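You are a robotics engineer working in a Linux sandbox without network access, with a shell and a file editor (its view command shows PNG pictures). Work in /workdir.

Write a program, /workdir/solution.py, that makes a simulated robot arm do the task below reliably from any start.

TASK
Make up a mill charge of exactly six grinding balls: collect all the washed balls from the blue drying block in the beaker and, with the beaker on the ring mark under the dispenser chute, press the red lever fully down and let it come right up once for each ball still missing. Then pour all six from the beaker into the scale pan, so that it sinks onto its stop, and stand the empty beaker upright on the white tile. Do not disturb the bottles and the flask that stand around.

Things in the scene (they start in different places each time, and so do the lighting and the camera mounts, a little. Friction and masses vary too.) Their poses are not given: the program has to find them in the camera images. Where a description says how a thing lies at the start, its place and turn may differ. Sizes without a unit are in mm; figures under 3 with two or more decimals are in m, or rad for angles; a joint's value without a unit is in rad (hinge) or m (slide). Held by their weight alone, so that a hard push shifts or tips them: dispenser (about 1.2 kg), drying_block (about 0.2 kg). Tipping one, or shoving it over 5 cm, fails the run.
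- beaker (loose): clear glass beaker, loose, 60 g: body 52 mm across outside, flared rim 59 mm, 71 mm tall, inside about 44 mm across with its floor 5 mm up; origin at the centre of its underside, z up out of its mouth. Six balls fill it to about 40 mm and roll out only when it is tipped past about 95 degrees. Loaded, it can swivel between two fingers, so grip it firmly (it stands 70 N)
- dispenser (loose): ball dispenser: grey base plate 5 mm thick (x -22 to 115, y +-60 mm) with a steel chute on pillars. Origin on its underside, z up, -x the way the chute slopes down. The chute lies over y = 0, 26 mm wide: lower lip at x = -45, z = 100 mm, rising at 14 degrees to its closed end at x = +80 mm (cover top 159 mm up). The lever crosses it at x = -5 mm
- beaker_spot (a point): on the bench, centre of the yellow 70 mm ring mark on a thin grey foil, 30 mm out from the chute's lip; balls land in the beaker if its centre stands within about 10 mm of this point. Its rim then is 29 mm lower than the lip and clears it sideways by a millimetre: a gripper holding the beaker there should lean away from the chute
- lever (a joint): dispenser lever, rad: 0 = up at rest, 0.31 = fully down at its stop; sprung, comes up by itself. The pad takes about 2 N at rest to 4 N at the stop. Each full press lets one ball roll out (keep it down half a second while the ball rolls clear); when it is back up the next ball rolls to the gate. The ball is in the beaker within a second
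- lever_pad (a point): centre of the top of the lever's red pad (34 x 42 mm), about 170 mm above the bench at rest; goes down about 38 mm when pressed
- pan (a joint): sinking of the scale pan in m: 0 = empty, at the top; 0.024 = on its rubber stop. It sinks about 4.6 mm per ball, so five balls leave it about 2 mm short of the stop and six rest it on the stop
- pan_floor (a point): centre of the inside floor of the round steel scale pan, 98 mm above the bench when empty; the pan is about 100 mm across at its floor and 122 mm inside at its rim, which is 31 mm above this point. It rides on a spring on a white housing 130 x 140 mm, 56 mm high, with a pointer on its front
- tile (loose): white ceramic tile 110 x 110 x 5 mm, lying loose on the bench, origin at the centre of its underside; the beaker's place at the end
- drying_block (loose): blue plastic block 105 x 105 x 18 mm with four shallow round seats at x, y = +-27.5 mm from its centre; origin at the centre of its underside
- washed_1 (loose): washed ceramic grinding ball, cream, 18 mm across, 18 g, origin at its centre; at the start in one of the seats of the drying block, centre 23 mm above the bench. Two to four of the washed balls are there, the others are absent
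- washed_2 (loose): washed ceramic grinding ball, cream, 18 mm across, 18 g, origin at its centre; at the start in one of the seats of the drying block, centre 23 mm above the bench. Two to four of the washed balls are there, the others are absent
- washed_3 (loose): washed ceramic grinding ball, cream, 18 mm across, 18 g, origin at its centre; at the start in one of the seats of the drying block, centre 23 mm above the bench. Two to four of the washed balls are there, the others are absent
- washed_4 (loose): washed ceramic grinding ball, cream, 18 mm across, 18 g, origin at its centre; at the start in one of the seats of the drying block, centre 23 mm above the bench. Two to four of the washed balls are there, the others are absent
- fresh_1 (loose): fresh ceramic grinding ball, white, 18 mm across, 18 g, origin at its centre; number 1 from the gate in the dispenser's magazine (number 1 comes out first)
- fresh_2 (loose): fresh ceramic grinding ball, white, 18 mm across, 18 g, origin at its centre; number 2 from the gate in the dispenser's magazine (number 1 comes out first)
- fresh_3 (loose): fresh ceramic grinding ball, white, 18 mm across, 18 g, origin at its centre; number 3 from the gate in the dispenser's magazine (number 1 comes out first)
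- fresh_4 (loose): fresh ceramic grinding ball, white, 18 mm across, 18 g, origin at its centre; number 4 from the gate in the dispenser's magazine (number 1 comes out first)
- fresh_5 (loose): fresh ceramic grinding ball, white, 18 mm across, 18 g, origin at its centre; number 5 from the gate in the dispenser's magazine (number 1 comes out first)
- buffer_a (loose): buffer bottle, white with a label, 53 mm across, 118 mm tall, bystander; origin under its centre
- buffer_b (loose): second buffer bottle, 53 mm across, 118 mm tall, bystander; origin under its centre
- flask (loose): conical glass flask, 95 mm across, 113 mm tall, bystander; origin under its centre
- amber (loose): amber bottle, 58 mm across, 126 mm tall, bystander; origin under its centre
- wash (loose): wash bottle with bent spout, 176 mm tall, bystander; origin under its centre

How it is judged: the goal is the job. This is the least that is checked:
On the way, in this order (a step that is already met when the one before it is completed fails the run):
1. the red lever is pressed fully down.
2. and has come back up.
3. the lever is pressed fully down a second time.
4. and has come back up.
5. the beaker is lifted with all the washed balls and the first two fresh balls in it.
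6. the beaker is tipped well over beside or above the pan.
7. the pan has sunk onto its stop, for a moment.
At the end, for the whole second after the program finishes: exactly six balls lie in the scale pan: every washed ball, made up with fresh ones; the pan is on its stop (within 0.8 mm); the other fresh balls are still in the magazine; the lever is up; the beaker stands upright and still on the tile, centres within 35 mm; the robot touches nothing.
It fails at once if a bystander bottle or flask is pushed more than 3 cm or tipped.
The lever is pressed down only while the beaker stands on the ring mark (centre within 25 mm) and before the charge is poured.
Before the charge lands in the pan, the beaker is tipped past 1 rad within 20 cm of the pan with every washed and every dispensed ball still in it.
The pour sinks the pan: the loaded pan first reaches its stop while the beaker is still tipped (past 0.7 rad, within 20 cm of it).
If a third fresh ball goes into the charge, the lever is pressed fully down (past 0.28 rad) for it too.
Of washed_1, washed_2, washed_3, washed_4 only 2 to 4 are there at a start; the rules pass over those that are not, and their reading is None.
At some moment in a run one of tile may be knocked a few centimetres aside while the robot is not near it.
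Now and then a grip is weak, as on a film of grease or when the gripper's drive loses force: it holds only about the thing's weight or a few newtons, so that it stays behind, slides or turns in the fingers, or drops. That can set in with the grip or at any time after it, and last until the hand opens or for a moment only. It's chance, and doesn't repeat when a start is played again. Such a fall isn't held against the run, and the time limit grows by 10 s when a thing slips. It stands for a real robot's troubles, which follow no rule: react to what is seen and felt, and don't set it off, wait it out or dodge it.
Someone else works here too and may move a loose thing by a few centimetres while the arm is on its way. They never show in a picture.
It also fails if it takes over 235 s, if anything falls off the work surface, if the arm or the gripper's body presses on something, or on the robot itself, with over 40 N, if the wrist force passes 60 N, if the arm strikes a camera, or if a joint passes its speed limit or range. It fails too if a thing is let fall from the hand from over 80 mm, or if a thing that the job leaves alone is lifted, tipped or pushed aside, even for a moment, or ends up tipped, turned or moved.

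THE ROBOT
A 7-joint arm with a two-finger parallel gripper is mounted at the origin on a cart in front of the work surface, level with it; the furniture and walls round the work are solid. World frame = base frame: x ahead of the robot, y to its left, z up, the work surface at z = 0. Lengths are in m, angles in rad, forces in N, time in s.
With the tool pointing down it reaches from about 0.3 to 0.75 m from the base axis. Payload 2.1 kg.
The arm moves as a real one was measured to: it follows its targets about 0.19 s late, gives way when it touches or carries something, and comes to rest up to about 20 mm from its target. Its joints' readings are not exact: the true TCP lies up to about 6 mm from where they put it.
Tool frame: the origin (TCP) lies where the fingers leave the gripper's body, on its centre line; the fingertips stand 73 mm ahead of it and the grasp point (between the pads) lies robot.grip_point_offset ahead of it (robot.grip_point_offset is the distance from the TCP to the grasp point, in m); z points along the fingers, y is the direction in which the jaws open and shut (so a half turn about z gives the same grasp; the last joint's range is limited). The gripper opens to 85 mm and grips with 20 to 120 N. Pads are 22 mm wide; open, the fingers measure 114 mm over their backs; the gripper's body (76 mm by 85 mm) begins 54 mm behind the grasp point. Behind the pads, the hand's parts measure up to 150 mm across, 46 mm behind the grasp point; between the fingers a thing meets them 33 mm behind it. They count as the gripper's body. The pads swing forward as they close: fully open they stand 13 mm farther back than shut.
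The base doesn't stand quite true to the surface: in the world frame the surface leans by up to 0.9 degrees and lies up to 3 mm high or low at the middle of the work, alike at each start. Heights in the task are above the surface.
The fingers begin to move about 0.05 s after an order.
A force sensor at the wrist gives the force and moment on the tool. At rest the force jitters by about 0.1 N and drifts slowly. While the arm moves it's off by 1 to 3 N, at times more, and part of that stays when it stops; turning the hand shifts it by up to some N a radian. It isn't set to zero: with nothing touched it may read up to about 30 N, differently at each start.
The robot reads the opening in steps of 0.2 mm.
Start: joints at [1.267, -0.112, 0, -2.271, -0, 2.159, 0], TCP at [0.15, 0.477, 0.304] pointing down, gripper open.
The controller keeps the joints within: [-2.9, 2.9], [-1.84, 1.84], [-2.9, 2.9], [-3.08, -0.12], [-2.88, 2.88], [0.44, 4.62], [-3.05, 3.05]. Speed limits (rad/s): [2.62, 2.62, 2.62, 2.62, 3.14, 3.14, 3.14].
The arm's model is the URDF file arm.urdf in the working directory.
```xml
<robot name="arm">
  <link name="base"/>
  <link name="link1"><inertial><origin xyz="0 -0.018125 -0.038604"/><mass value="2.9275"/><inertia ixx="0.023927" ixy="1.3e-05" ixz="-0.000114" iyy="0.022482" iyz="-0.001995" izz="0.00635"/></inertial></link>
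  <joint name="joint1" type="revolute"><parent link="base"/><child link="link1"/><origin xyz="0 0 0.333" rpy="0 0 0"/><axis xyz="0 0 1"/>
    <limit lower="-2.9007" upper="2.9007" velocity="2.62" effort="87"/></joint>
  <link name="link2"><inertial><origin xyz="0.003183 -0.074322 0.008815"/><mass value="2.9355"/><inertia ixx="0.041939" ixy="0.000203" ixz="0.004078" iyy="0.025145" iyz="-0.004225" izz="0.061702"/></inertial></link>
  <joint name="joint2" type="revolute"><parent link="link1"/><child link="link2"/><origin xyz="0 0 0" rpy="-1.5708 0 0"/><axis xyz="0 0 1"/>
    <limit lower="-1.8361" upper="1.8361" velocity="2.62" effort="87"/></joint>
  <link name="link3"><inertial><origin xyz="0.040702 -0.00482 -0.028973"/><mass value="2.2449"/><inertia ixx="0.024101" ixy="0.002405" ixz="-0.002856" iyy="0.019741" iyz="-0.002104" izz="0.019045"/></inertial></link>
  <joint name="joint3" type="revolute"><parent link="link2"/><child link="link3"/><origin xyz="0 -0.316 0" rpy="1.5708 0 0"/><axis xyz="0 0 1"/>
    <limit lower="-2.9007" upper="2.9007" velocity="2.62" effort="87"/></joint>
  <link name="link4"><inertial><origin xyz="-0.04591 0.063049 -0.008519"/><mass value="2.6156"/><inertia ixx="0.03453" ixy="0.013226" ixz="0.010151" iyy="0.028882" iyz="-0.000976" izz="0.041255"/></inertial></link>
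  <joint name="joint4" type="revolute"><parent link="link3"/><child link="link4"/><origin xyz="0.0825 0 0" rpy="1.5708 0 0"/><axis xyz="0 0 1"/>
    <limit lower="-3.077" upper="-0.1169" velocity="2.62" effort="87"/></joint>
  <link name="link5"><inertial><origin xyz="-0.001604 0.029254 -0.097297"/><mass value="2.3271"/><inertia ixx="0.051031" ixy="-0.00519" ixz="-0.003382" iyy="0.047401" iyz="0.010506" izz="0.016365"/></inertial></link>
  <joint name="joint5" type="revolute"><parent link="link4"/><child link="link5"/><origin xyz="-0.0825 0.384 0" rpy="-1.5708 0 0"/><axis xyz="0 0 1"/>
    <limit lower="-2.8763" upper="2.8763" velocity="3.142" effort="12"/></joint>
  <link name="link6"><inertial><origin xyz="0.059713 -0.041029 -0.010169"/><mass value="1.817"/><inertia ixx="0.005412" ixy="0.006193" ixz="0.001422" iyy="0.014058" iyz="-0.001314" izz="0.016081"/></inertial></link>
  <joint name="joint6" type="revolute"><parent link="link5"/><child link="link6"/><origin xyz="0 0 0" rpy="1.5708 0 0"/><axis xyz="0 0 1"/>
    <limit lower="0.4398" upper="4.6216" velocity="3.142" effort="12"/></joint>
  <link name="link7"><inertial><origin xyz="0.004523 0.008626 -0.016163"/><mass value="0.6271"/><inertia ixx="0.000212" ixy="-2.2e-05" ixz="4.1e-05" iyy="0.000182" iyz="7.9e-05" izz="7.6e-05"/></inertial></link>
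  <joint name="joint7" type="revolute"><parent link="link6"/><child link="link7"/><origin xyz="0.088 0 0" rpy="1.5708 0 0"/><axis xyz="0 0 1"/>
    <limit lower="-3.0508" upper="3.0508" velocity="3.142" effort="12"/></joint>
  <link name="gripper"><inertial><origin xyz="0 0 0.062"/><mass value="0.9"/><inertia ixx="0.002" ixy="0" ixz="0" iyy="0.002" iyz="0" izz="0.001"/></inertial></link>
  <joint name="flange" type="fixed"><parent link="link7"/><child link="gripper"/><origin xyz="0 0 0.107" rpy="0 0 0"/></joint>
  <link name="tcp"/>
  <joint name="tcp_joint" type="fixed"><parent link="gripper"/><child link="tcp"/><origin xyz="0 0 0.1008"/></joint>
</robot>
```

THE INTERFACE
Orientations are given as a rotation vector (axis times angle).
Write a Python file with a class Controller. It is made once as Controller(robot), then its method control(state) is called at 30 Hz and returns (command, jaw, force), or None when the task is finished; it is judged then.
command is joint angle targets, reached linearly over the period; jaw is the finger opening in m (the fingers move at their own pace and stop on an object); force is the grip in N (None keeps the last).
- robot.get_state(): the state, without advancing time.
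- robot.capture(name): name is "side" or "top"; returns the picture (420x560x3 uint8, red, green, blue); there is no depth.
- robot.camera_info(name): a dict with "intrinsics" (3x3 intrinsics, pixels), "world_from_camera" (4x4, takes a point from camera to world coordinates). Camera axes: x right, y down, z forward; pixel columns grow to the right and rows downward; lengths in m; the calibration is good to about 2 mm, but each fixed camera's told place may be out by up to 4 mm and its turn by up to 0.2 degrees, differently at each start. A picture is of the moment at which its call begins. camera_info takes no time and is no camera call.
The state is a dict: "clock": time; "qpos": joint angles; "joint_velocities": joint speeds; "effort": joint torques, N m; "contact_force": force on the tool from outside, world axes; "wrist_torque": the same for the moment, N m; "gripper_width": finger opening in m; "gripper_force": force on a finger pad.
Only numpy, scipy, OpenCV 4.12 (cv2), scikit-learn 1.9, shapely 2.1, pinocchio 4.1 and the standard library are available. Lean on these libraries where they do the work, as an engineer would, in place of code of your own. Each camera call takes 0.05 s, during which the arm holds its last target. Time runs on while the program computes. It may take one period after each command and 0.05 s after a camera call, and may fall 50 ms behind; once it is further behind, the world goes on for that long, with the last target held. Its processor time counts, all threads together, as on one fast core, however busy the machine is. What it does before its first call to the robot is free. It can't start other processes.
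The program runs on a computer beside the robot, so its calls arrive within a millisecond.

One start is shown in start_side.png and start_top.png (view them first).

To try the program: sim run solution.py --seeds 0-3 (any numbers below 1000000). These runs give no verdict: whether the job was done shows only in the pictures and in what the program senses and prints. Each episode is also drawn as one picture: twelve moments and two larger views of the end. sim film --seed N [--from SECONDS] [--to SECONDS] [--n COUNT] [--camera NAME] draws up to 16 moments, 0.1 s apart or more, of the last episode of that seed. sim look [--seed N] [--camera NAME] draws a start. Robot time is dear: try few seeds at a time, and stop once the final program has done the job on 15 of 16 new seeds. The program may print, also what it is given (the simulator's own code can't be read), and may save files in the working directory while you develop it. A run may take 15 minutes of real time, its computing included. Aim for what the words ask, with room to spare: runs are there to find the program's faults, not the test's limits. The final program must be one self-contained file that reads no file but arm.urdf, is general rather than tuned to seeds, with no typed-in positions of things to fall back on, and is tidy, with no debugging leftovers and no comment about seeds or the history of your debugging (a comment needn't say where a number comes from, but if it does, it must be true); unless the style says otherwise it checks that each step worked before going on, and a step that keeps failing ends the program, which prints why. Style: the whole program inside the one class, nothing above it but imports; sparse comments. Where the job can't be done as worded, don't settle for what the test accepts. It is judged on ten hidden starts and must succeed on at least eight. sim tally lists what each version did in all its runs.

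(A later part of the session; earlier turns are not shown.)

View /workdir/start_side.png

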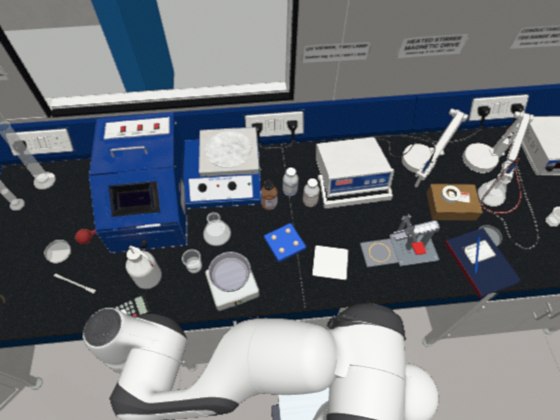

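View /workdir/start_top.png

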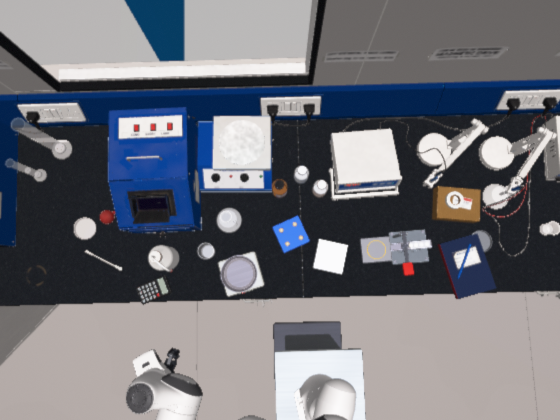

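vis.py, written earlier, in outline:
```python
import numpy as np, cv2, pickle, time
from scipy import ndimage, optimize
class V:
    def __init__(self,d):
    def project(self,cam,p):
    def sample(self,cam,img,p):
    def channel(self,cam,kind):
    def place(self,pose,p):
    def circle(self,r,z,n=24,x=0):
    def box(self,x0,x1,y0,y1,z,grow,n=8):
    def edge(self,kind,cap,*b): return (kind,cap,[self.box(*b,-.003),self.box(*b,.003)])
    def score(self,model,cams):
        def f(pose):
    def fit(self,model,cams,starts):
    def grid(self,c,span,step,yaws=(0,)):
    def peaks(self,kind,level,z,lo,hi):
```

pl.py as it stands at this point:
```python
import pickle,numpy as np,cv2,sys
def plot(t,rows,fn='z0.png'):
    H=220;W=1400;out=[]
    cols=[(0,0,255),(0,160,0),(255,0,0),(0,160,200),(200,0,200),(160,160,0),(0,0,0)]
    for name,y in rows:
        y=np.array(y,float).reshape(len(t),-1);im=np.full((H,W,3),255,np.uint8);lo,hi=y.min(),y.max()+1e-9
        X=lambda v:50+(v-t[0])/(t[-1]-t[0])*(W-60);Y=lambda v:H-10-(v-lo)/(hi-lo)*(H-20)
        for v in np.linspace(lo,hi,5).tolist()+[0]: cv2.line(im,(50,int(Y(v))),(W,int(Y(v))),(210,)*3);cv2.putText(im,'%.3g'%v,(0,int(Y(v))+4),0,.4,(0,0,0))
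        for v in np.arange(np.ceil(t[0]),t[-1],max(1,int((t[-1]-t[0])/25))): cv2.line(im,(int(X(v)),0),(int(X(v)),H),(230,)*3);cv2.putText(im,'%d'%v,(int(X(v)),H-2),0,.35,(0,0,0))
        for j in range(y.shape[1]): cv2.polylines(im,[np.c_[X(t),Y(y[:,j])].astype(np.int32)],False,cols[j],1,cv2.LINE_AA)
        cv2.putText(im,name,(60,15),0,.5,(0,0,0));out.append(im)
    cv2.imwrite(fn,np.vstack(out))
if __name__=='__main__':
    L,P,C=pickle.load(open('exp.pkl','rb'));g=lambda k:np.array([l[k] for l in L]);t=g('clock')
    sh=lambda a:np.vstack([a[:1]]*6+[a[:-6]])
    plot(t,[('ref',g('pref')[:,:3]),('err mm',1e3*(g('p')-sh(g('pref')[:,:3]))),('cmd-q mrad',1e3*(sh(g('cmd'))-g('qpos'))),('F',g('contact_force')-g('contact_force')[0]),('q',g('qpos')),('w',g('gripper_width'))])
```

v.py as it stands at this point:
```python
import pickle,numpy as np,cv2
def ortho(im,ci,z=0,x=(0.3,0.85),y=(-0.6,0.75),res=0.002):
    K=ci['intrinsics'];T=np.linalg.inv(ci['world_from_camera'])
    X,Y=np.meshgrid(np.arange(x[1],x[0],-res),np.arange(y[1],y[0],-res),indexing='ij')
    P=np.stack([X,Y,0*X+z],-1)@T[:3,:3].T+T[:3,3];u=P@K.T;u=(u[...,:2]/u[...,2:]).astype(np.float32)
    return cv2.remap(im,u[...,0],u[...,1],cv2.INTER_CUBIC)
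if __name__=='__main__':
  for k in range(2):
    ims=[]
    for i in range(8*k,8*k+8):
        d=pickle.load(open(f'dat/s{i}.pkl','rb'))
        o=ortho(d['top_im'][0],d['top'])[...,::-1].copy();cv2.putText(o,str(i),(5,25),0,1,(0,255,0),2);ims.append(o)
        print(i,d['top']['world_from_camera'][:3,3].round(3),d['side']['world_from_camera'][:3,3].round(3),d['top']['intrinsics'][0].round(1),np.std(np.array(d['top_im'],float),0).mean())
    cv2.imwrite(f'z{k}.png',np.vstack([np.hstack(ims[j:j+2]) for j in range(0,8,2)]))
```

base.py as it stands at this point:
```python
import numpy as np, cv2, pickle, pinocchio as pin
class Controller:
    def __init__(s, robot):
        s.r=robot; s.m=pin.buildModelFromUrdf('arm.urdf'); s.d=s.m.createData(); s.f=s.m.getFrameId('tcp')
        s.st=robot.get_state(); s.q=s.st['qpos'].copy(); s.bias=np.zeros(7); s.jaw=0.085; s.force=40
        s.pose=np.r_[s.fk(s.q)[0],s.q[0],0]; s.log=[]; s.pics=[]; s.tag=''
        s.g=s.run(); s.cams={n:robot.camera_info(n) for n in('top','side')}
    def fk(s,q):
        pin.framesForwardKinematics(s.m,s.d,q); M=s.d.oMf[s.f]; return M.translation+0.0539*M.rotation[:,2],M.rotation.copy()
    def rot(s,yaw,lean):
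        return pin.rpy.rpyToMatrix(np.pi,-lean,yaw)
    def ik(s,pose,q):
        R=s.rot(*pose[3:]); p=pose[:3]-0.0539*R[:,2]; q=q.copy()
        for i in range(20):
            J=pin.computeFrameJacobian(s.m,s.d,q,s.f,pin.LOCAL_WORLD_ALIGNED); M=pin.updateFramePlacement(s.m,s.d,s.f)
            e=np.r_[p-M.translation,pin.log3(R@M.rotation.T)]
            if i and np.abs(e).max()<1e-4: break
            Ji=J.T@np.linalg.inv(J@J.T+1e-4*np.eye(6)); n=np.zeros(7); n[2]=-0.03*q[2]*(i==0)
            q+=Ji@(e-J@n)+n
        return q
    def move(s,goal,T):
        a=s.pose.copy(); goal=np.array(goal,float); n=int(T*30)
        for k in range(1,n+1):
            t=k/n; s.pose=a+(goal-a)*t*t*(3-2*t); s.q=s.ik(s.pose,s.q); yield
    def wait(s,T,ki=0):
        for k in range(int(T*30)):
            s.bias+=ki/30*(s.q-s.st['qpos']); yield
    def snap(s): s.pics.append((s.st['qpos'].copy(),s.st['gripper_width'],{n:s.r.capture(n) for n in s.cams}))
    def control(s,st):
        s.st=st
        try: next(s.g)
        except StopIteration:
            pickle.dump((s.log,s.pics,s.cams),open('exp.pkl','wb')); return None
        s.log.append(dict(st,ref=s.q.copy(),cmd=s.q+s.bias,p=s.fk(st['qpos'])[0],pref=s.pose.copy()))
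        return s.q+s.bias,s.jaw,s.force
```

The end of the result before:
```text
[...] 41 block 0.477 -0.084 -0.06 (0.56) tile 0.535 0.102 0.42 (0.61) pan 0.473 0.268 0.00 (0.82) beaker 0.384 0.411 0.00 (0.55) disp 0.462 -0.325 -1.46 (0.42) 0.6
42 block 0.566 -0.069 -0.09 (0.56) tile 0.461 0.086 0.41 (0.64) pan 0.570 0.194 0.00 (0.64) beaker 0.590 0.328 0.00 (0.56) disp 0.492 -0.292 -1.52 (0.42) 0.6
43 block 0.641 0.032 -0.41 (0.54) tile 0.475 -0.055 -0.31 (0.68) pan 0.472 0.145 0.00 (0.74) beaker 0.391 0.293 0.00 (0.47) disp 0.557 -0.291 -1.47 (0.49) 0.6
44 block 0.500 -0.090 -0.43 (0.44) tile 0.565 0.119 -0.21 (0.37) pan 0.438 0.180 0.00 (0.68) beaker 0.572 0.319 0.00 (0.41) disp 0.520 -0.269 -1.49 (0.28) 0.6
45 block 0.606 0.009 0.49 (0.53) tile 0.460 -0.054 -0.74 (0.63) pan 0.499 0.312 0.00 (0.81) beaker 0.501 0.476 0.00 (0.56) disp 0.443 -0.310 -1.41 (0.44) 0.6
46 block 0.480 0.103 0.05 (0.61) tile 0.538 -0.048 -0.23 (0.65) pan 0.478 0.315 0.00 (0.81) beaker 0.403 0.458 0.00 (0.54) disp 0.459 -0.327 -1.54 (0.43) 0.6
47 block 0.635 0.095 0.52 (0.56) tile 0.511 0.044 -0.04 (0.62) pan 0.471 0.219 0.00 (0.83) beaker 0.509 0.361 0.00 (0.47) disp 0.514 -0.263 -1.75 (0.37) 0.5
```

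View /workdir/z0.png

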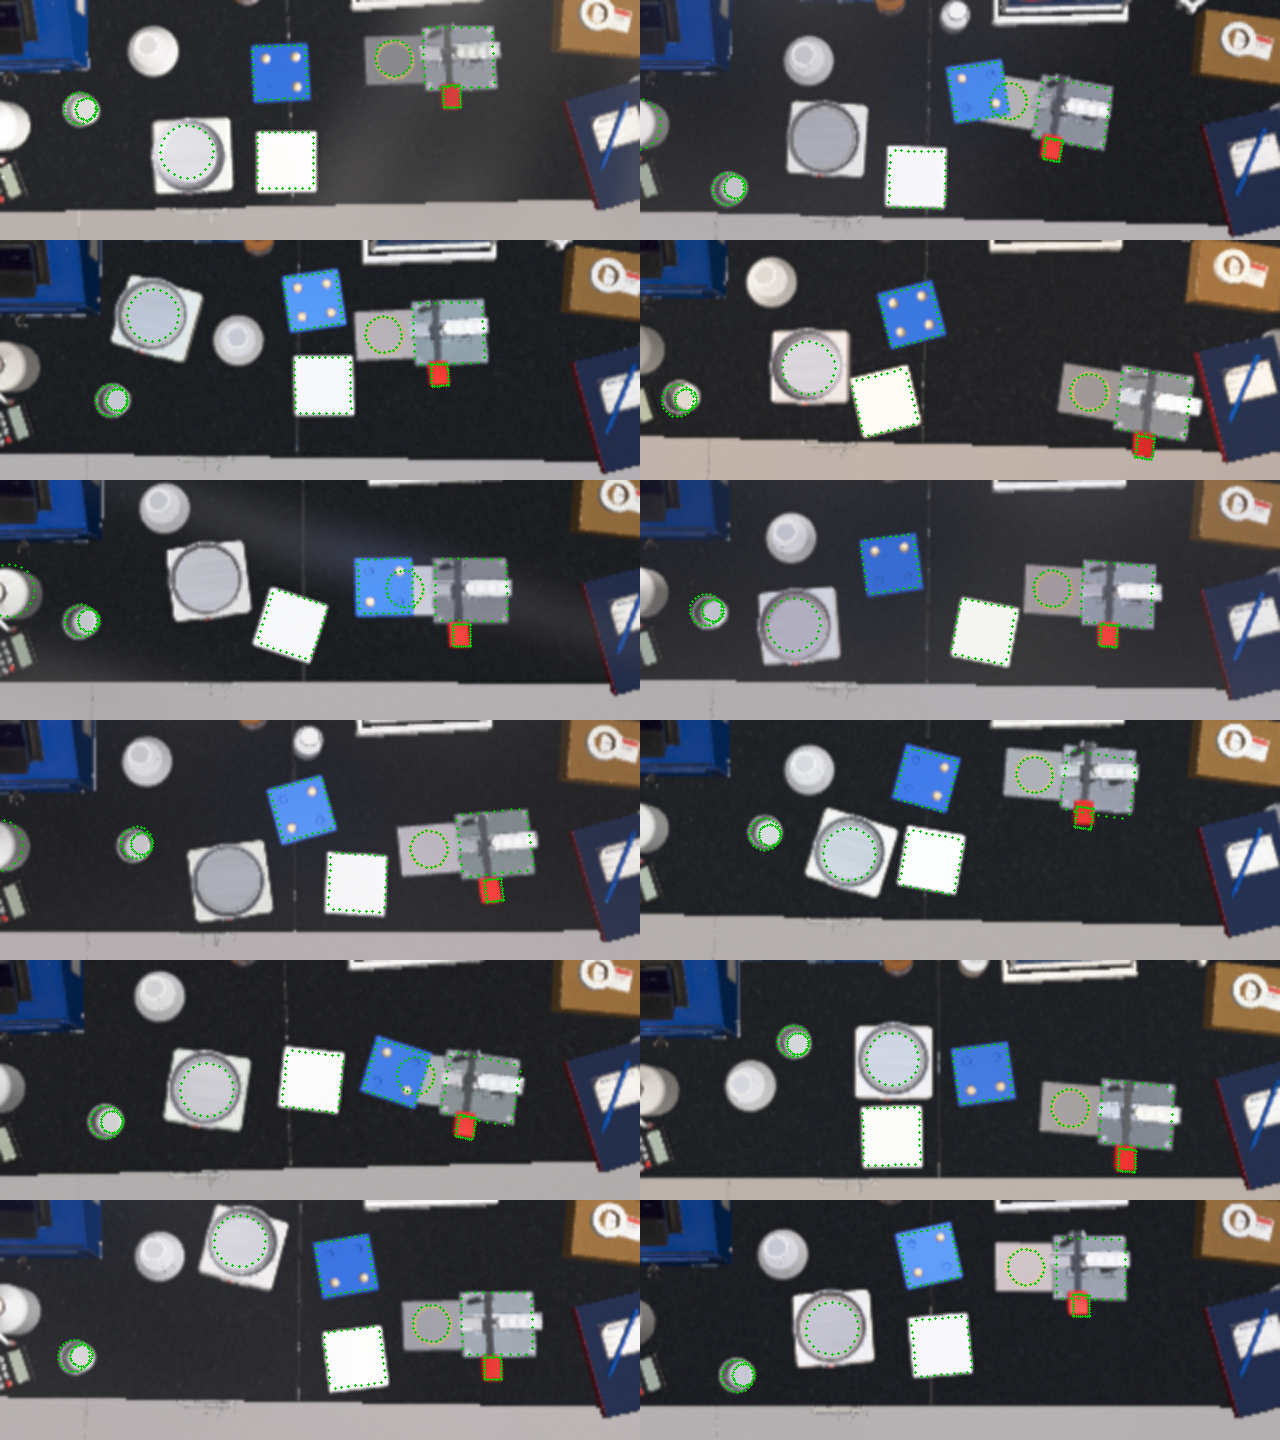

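```bash
cd /workdir; cat > m1.py <<'E'
from vis import *
R=pickle.load(open('R.pkl','rb'));H=[];PD=[];D=[]
def tri(v,a,b,z):
    A=[]
    for cam,p in(('top',a),('side',b)):
        u=v.project(cam,np.r_[p[:2],z]);P=v.cams[cam];A+=[u[0]*P[2]-P[0],u[1]*P[2]-P[1]]
    A=np.array(A);return np.linalg.lstsq(A[:,:3],-A[:,3])[0]
for i in range(48):
    v=V(pickle.load(open(f'dat/s{i}.pkl','rb')));v.all();M=v.M
    f=lambda m,k:[v.fit(m,[c],v.grid(R[i][k][0],.008,.002,(-.03,0,.03))) for c in('top','side')]
    for k,m,z in(('tile',M['tile'],.005),('block',M['block'],.018),('disp',M['disp'][1:],.003),('beaker',M['beaker'],.05)):
        (a,sa),(b,sb)=f(m,k);P=tri(v,a,b,z);H.append([*P[:2],P[2]-z,len(H)%4,sa,sb])
        if k=='tile':D.append(a-b)
        if k=='disp': da,db=a,b
    (a,sa),(b,sb)=f(M['disp'][:1],'disp')
    P=tri(v,v.place(a,np.array([[-.005,-.08,0]]))[0],v.place(b,np.array([[-.005,-.08,0]]))[0],.17);O=tri(v,da,db,.003)
    d=P-O;c,s=np.cos(da[2]),np.sin(da[2]);PD.append([c*d[0]+s*d[1],-s*d[0]+c*d[1],d[2]+.003,da[2]-db[2],a[2]-da[2]])
H=np.array(H);np.set_printoptions(precision=4,suppress=True)
print('pad',np.median(PD,0),np.std(PD,0));print('camdiff',np.mean(D,0),np.std(D,0),np.abs(D).max(0))
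for k in range(4):h=H[H[:,3]==k];print(k,h.mean(0),h.std(0),h.min(0))
h=H.reshape(48,4,-1)[:,:3];hc=(h-h.mean(1,keepdims=True)).reshape(-1,6);print(np.linalg.lstsq(hc[:,:2],hc[:,2])[0])
E
python m1.py
python - <<'E'
s=open('/workdir/base.py').read()
s=s.replace("""        s.log.append(""","""        s.hist=(getattr(s,'hist',[s.q]*6)+[s.q.copy()])[-6:]
        e=s.hist[0]-st['qpos']; s.bias+=s.ki/30*np.clip(e,-.02,.02); s.bias=np.clip(s.bias,-.07,.07); fb=s.kp*np.clip(e,-.02,.02)
        s.log.append(""").replace("cmd=s.q+s.bias","cmd=s.q+s.bias+fb").replace("return s.q+s.bias,","return s.q+s.bias+fb,").replace("s.tag=''","s.ki=4;s.kp=1").replace("-0.03*q[2]","-0.0*q[2]").replace("J=pin.computeFrameJacobian(s.m,s.d,q,s.f,pin.LOCAL_WORLD_ALIGNED);","J=pin.computeFrameJacobian(s.m,s.d,q,s.f,pin.LOCAL_WORLD_ALIGNED); J[:,2]=0;")
s+='''    def guard(s,v,dist,F):
        f0=s.st['contact_force'].copy()
        for k in range(int(dist/v*30)):
            s.pose[2]-=v/30; s.q=s.ik(s.pose,s.q); yield
            if s.st['contact_force'][2]-f0[2]>F: print('touch',s.st['clock'],s.fk(s.st['qpos'])[0]); return
'''
open('/workdir/base.py','w').write(s)
E
cat base.py > e2.py; cat >> e2.py <<'E'
    def run(s):
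        s.snap(); s.jaw=.085
        bx,by=.424,.296
        yield from s.move([bx,by,.2,-.6,.6],2.5)
        yield from s.move([bx,by,.11,-.6,.6],1); yield from s.wait(1); s.snap()
        yield from s.guard(.04,.063,3); yield from s.wait(.8); s.snap()
        s.jaw=0; s.force=55; yield from s.wait(1.2); print('w',s.st['gripper_width'],s.st['gripper_force']); s.snap()
        yield from s.move([bx,by,.22,-.6,.6],1.5); yield from s.wait(.5);s.snap()
        y=-1.74; rx,ry=.440+.0126,-.253+.074
        yield from s.move([rx+.002,ry+.012,.22,y,.6],3)
        yield from s.move([rx+.002,ry+.012,.062,y,.6],1.5); yield from s.wait(.5);s.snap()
        yield from s.move([rx,ry,.058,y,.6],.6); yield from s.wait(.5);s.snap()
        yield from s.guard(.015,.03,3); s.pose[2]+=.002; s.q=s.ik(s.pose,s.q); s.jaw=.085; yield from s.wait(1);s.snap()
        yield from s.move([rx+.01,ry+.06,.15,y,.6],1.5); s.snap(); s.jaw=0; s.force=120
        s.kp=1.5;s.ki=7
        px,py=.440-.078,-.253+.018
        yield from s.move([px,py+.06,.24,y+1.57,0],2);yield from s.move([px,py,.21,y+1.57,0],1);yield from s.wait(.5); s.snap()
        yield from s.guard(.03,.08,8); s.ki=0; s.kp=0; yield from s.wait(1); s.snap(); s.ki=4;s.kp=1
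        yield from s.move([px,py,.23,y+1.57,0],1.2);yield from s.wait(.5); s.snap()
        yield from s.move([.506,-.063,.2,0,0],1.2);yield from s.move([.506,-.063,.055,0,0],1.2);yield from s.wait(.5)
        yield from s.guard(.015,.03,6)
        s.pose[2]=s.fk(s.st['qpos'])[0][2]-.001
        yield from s.move(s.pose+[.03,0,0,0,0],2);yield from s.wait(.5)
        yield from s.move(s.pose+[0,0,.15,0,0],1);yield from s.move([.36,-.15,.28,0,0],1.5);yield from s.wait(.5); s.snap()
E
sim run e2.py --seeds 17;  python - <<'E'
from pl import *
L,P,C=pickle.load(open('exp.pkl','rb'));g=lambda k:np.array([l[k] for l in L]);t=g('clock')
sh=lambda a:np.vstack([a[:1]]*6+[a[:-6]])
plot(t,[('ref',g('pref')[:,:3]),('err mm',np.clip(1e3*(g('p')-sh(g('pref')[:,:3])),-10,10)),('F',g('contact_force')-g('contact_force')[0]),('T',g('wrist_torque')-g('wrist_torque')[0]),('q',g('qpos')),('w',np.c_[1e3*g('gripper_width'),g('gripper_force')])])
ims=[p[2]['top'][235:315,(170 if i<5 else 290):][:,:130] for i,p in enumerate(P)]+[P[-1][2]['side'][225:305,290:420],P[0][2]['top'][235:315,290:420]]
cv2.imwrite('z1.png',cv2.resize(np.vstack([np.hstack(ims[k:k+3]) for k in range(0,15,3)])[...,::-1],None,fx=3.7,fy=3.7,interpolation=cv2.INTER_CUBIC))
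E
cp exp.pkl exp2.pkl
```

View /workdir/z0.png

View /workdir/z1.png

```text
pad [-0.0112 -0.0773  0.1689  0.0125  0.025 ] [0.0008 0.0009 0.0027 0.0096 0.0198]
camdiff [ 0.0005 -0.0002  0.0021] [0.0044 0.0044 0.0068] [0.0115 0.01   0.02  ]
0 [ 0.4668  0.0282 -0.0011  0.      0.7132  0.6887] [0.0442 0.0688 0.0105 0.     0.0271 0.0516] [ 0.4141 -0.1012 -0.0229  0.      0.6077  0.4661]
1 [ 0.5781 -0.0077 -0.0003  1.      0.6853  0.5707] [0.0466 0.0722 0.0107 0.     0.0272 0.0422] [ 0.4743 -0.1484 -0.0267  1.      0.6256  0.4746]
2 [ 0.5101 -0.2655 -0.002   2.      0.6093  0.5128] [0.0499 0.0436 0.0108 0.     0.0909 0.1013] [ 0.4331 -0.3523 -0.0283  2.      0.3283  0.1121]
3 [ 0.4683  0.3935 -0.0003  3.      0.6027  0.6749] [0.0612 0.06   0.0109 0.     0.0352 0.0259] [ 0.3826  0.2916 -0.0275  3.      0.5054  0.5912]
[0.0008 0.0037]
seed 17: ran (41.67 s)
  peaks (forces smoothed over 0.04 s; joint_speed as a share of its limit): {'wrist_N': 17.43, 'joint_speed': 0.89}; upsets: ['tile knocked at 21.3 s']
  printed:
    touch 5.4 [0.42103729 0.29399506 0.0838407 ]
    w 0.0 0.0
seed 17 drawn, picture: /workdir/pics/film_51_17.png
1 run
```

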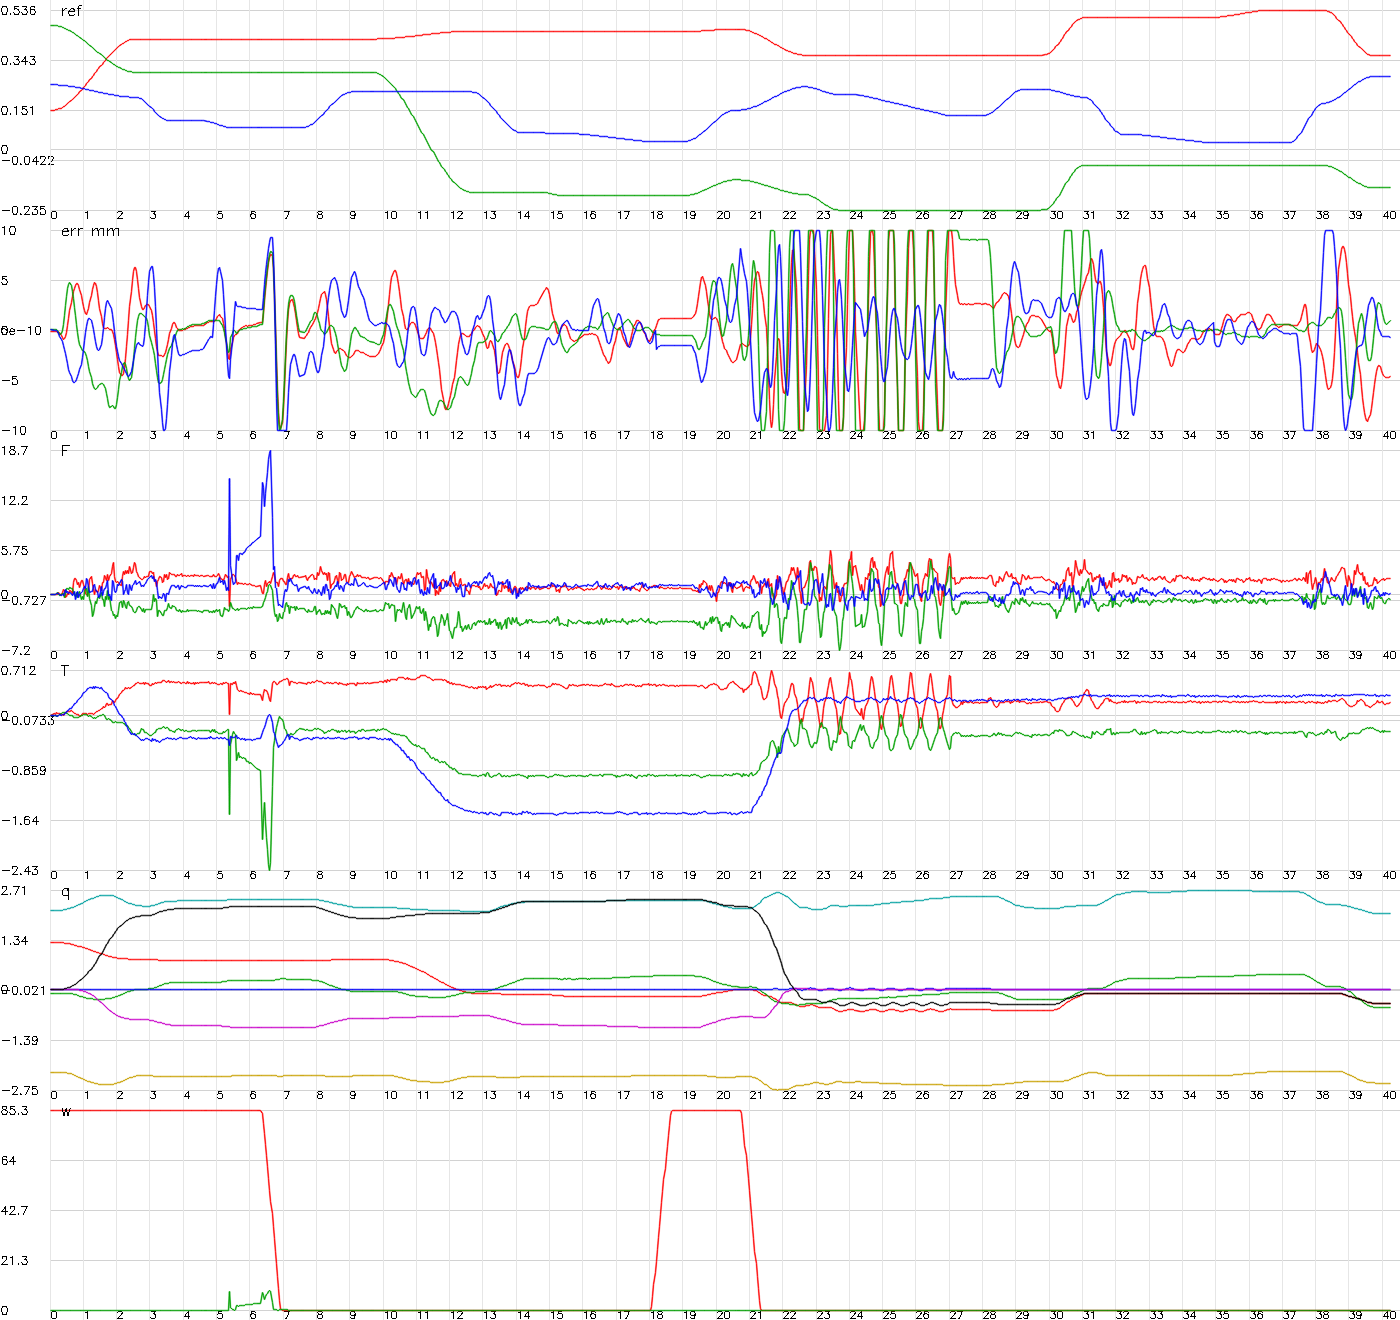

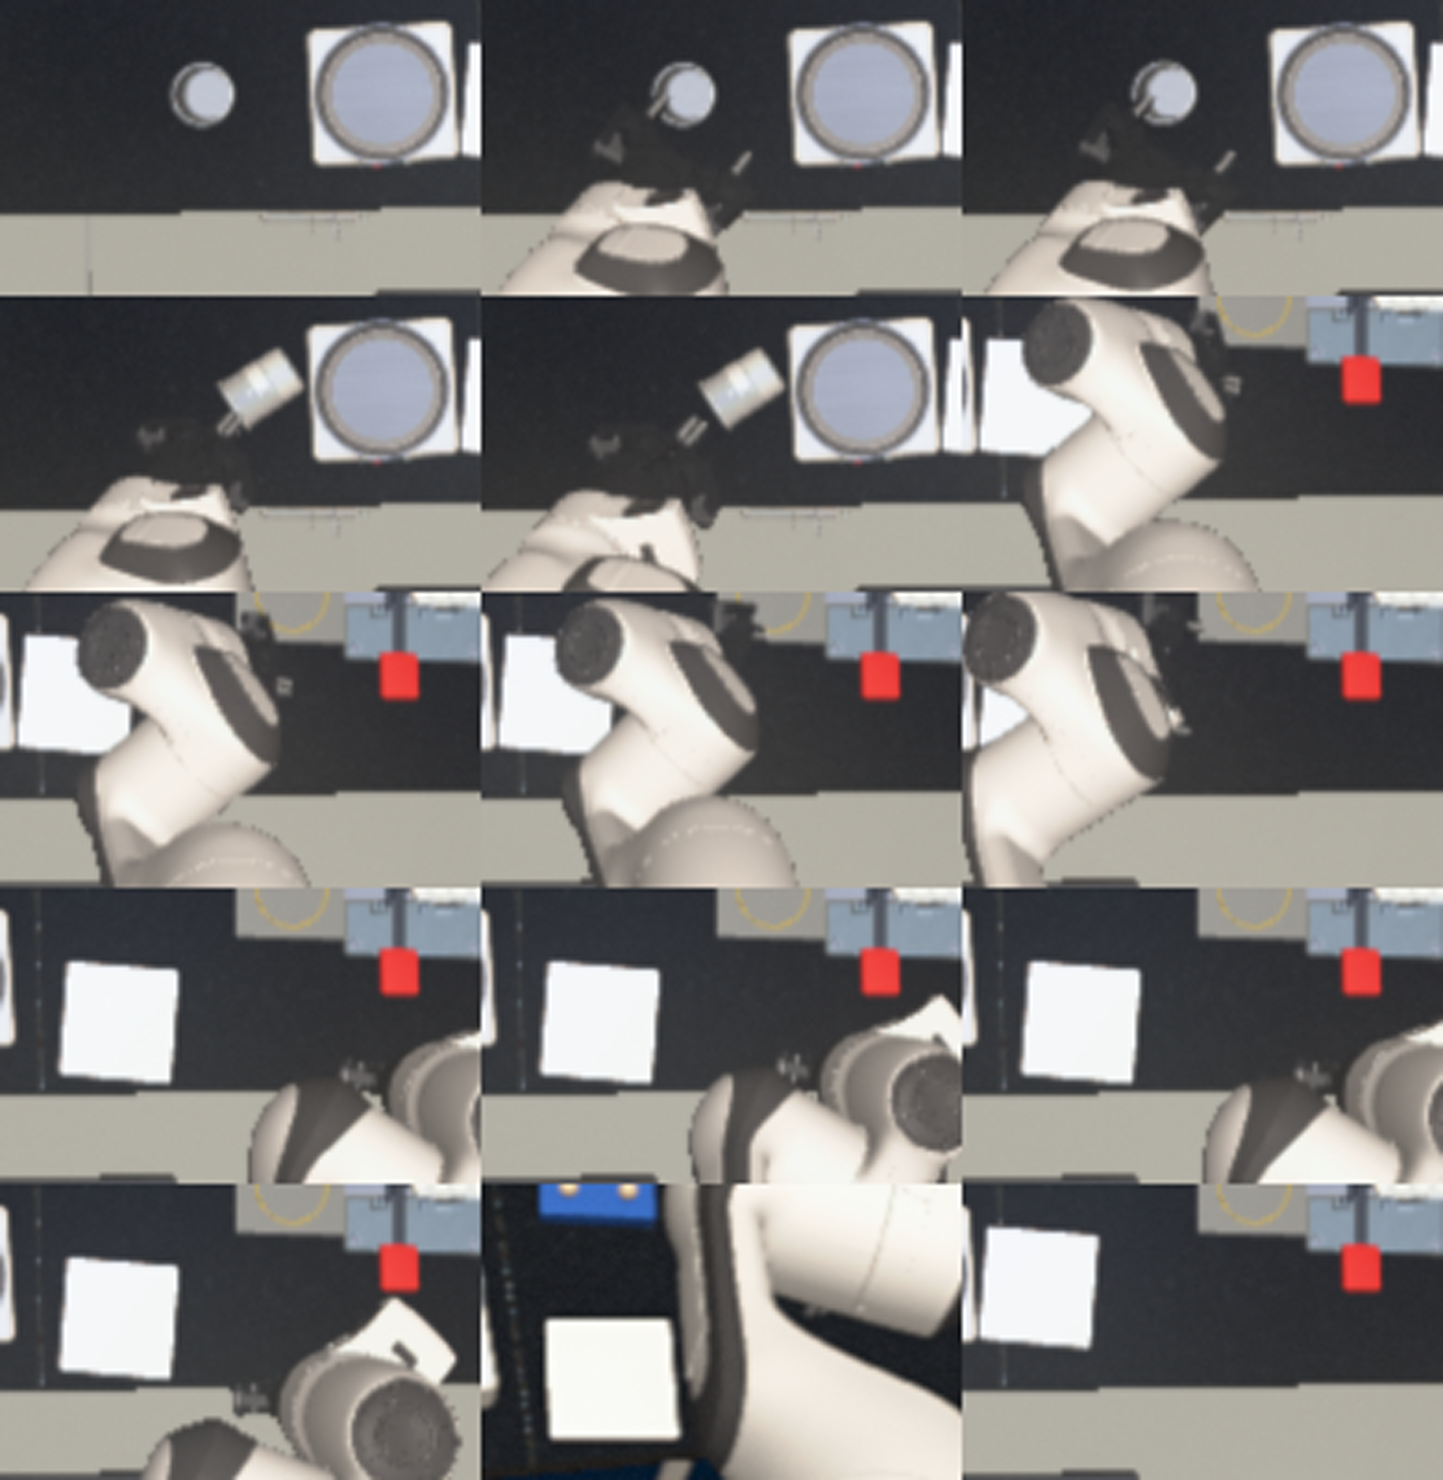

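```bash
cd /workdir; cat > idn.py <<'E'
import pickle,numpy as np,pinocchio as pin
from scipy import optimize
np.set_printoptions(precision=3,suppress=True,linewidth=150)
L,P,C=pickle.load(open('exp2.pkl','rb'));L=L[230:];g=lambda k:np.array([l[k] for l in L]);t=g('clock')
m=pin.buildModelFromUrdf('arm.urdf');d=m.createData();f=m.getFrameId('flange')
q,v,c,tau=g('qpos'),g('joint_velocities'),g('cmd'),g('effort')
G=np.array([pin.computeGeneralizedGravity(m,d,x).copy() for x in q]);J=np.array([pin.computeFrameJacobian(m,d,x,f,pin.LOCAL_WORLD_ALIGNED) for x in q])
a=np.gradient(v,t,axis=0);I=np.array([pin.rnea(m,d,x,y,z).copy() for x,y,z in zip(q,v,a)])-G
Kt=np.einsum('nki,nkj->nij',J[:,:3],J[:,:3]);Kr=np.einsum('nki,nkj->nij',J[:,3:],J[:,3:])
mv=lambda A,x:np.einsum('nij,nj->ni',A,x)
for dl in(0.033,.05,.066,.08,.1,.12,.14):
    e=np.array([np.interp(t-dl,t,c[:,j]) for j in range(7)]).T-q
    dg=lambda x:np.einsum('ni,ij->nij',x,np.eye(7))
    A=np.concatenate([dg(e),dg(-v),np.stack([mv(Kt,e),mv(Kr,e),-mv(Kt,v),-mv(Kr,v)],-1),dg(e*0+1)],-1).reshape(-1,25)
    y=(tau-G).ravel();x=np.linalg.lstsq(A,y)[0];print(dl,np.std(A@x-y),x)
for j in range(7):
    k=np.abs(v[:,j])>.02;A=np.c_[np.sign(v[k,j]),v[k,j],a[k,j],np.ones(k.sum())];y=(tau-G-I)[k,j];x=np.linalg.lstsq(A,y)[0];print(j,x,np.std(A@x-y))
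E
python idn.py
```

```text
0.033 0.5485556229917112 [ 28.787  28.361  50.382  15.086  27.276  19.012   5.061   3.552   7.103  -1.21    2.139   3.42    1.781   0.754 194.092   1.915  18.304  -0.12
  -0.042  -0.488  -0.058   0.429   0.072   0.131   0.007]
0.05 0.4620400369002296 [ 31.725  29.658  49.905  17.892  29.782  21.109   6.233   3.764   7.215  -0.06    2.986   3.387   1.988   0.908 230.314   4.34   21.621   0.357
  -0.043  -0.379  -0.058   0.354   0.056   0.121  -0.002]
0.066 0.36814373132507106 [ 34.436  30.525  48.319  20.78   31.813  23.028   7.365   3.932   7.199   1.29    3.847   3.25    2.131   1.012 272.306   7.103  25.468   0.851
  -0.051  -0.26   -0.059   0.267   0.042   0.106  -0.012]
0.08 0.27980533561387344 [ 37.055  30.258  49.004  23.387  32.661  24.125   8.1     4.052   7.004   2.485   4.598   2.907   2.09    1.045 320.316  10.324  29.174   1.328
  -0.058  -0.136  -0.064   0.167   0.031   0.083  -0.024]
0.1 0.20487349043227707 [ 40.241  28.453  50.309  26.276  33.014  25.136   8.636   4.135   6.422   5.023   5.514   2.304   1.894   0.957 405.58   14.806  35.545   1.872
  -0.084   0.061  -0.083  -0.003   0.019   0.041  -0.039]
0.12 0.37223407437442607 [ 41.986  24.531  57.113  26.562  32.197  25.598   8.617   3.889   5.561   8.007   5.857   1.537   1.521   0.781 510.231  17.341  41.067   1.897
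  -0.122   0.264  -0.123  -0.192   0.016   0.002  -0.046]
0.14 0.6623245638380918 [ 39.169  21.29   69.442  22.621  31.226  26.98   10.12    3.168   4.724  11.548   5.243   0.816   1.228   0.758 594.013  15.26   42.137   1.2
  -0.189   0.394  -0.191  -0.313   0.023  -0.006  -0.033]
0 [ 0.749  0.417  0.24  -0.093] 0.20322347118658027
1 [ 0.992  0.229  0.35  -1.502] 0.16515449451010344
2 [ 0.659  0.778  0.239 -0.085] 0.32712468733846395
3 [0.825 0.407 0.164 0.811] 0.19073098749348158
4 [0.716 0.1   0.053 0.125] 0.03606720553706714
5 [0.765 0.056 0.039 0.023] 0.04091314596210475
6 [ 0.451 -0.001  0.037  0.   ] 0.03658296418487578
```

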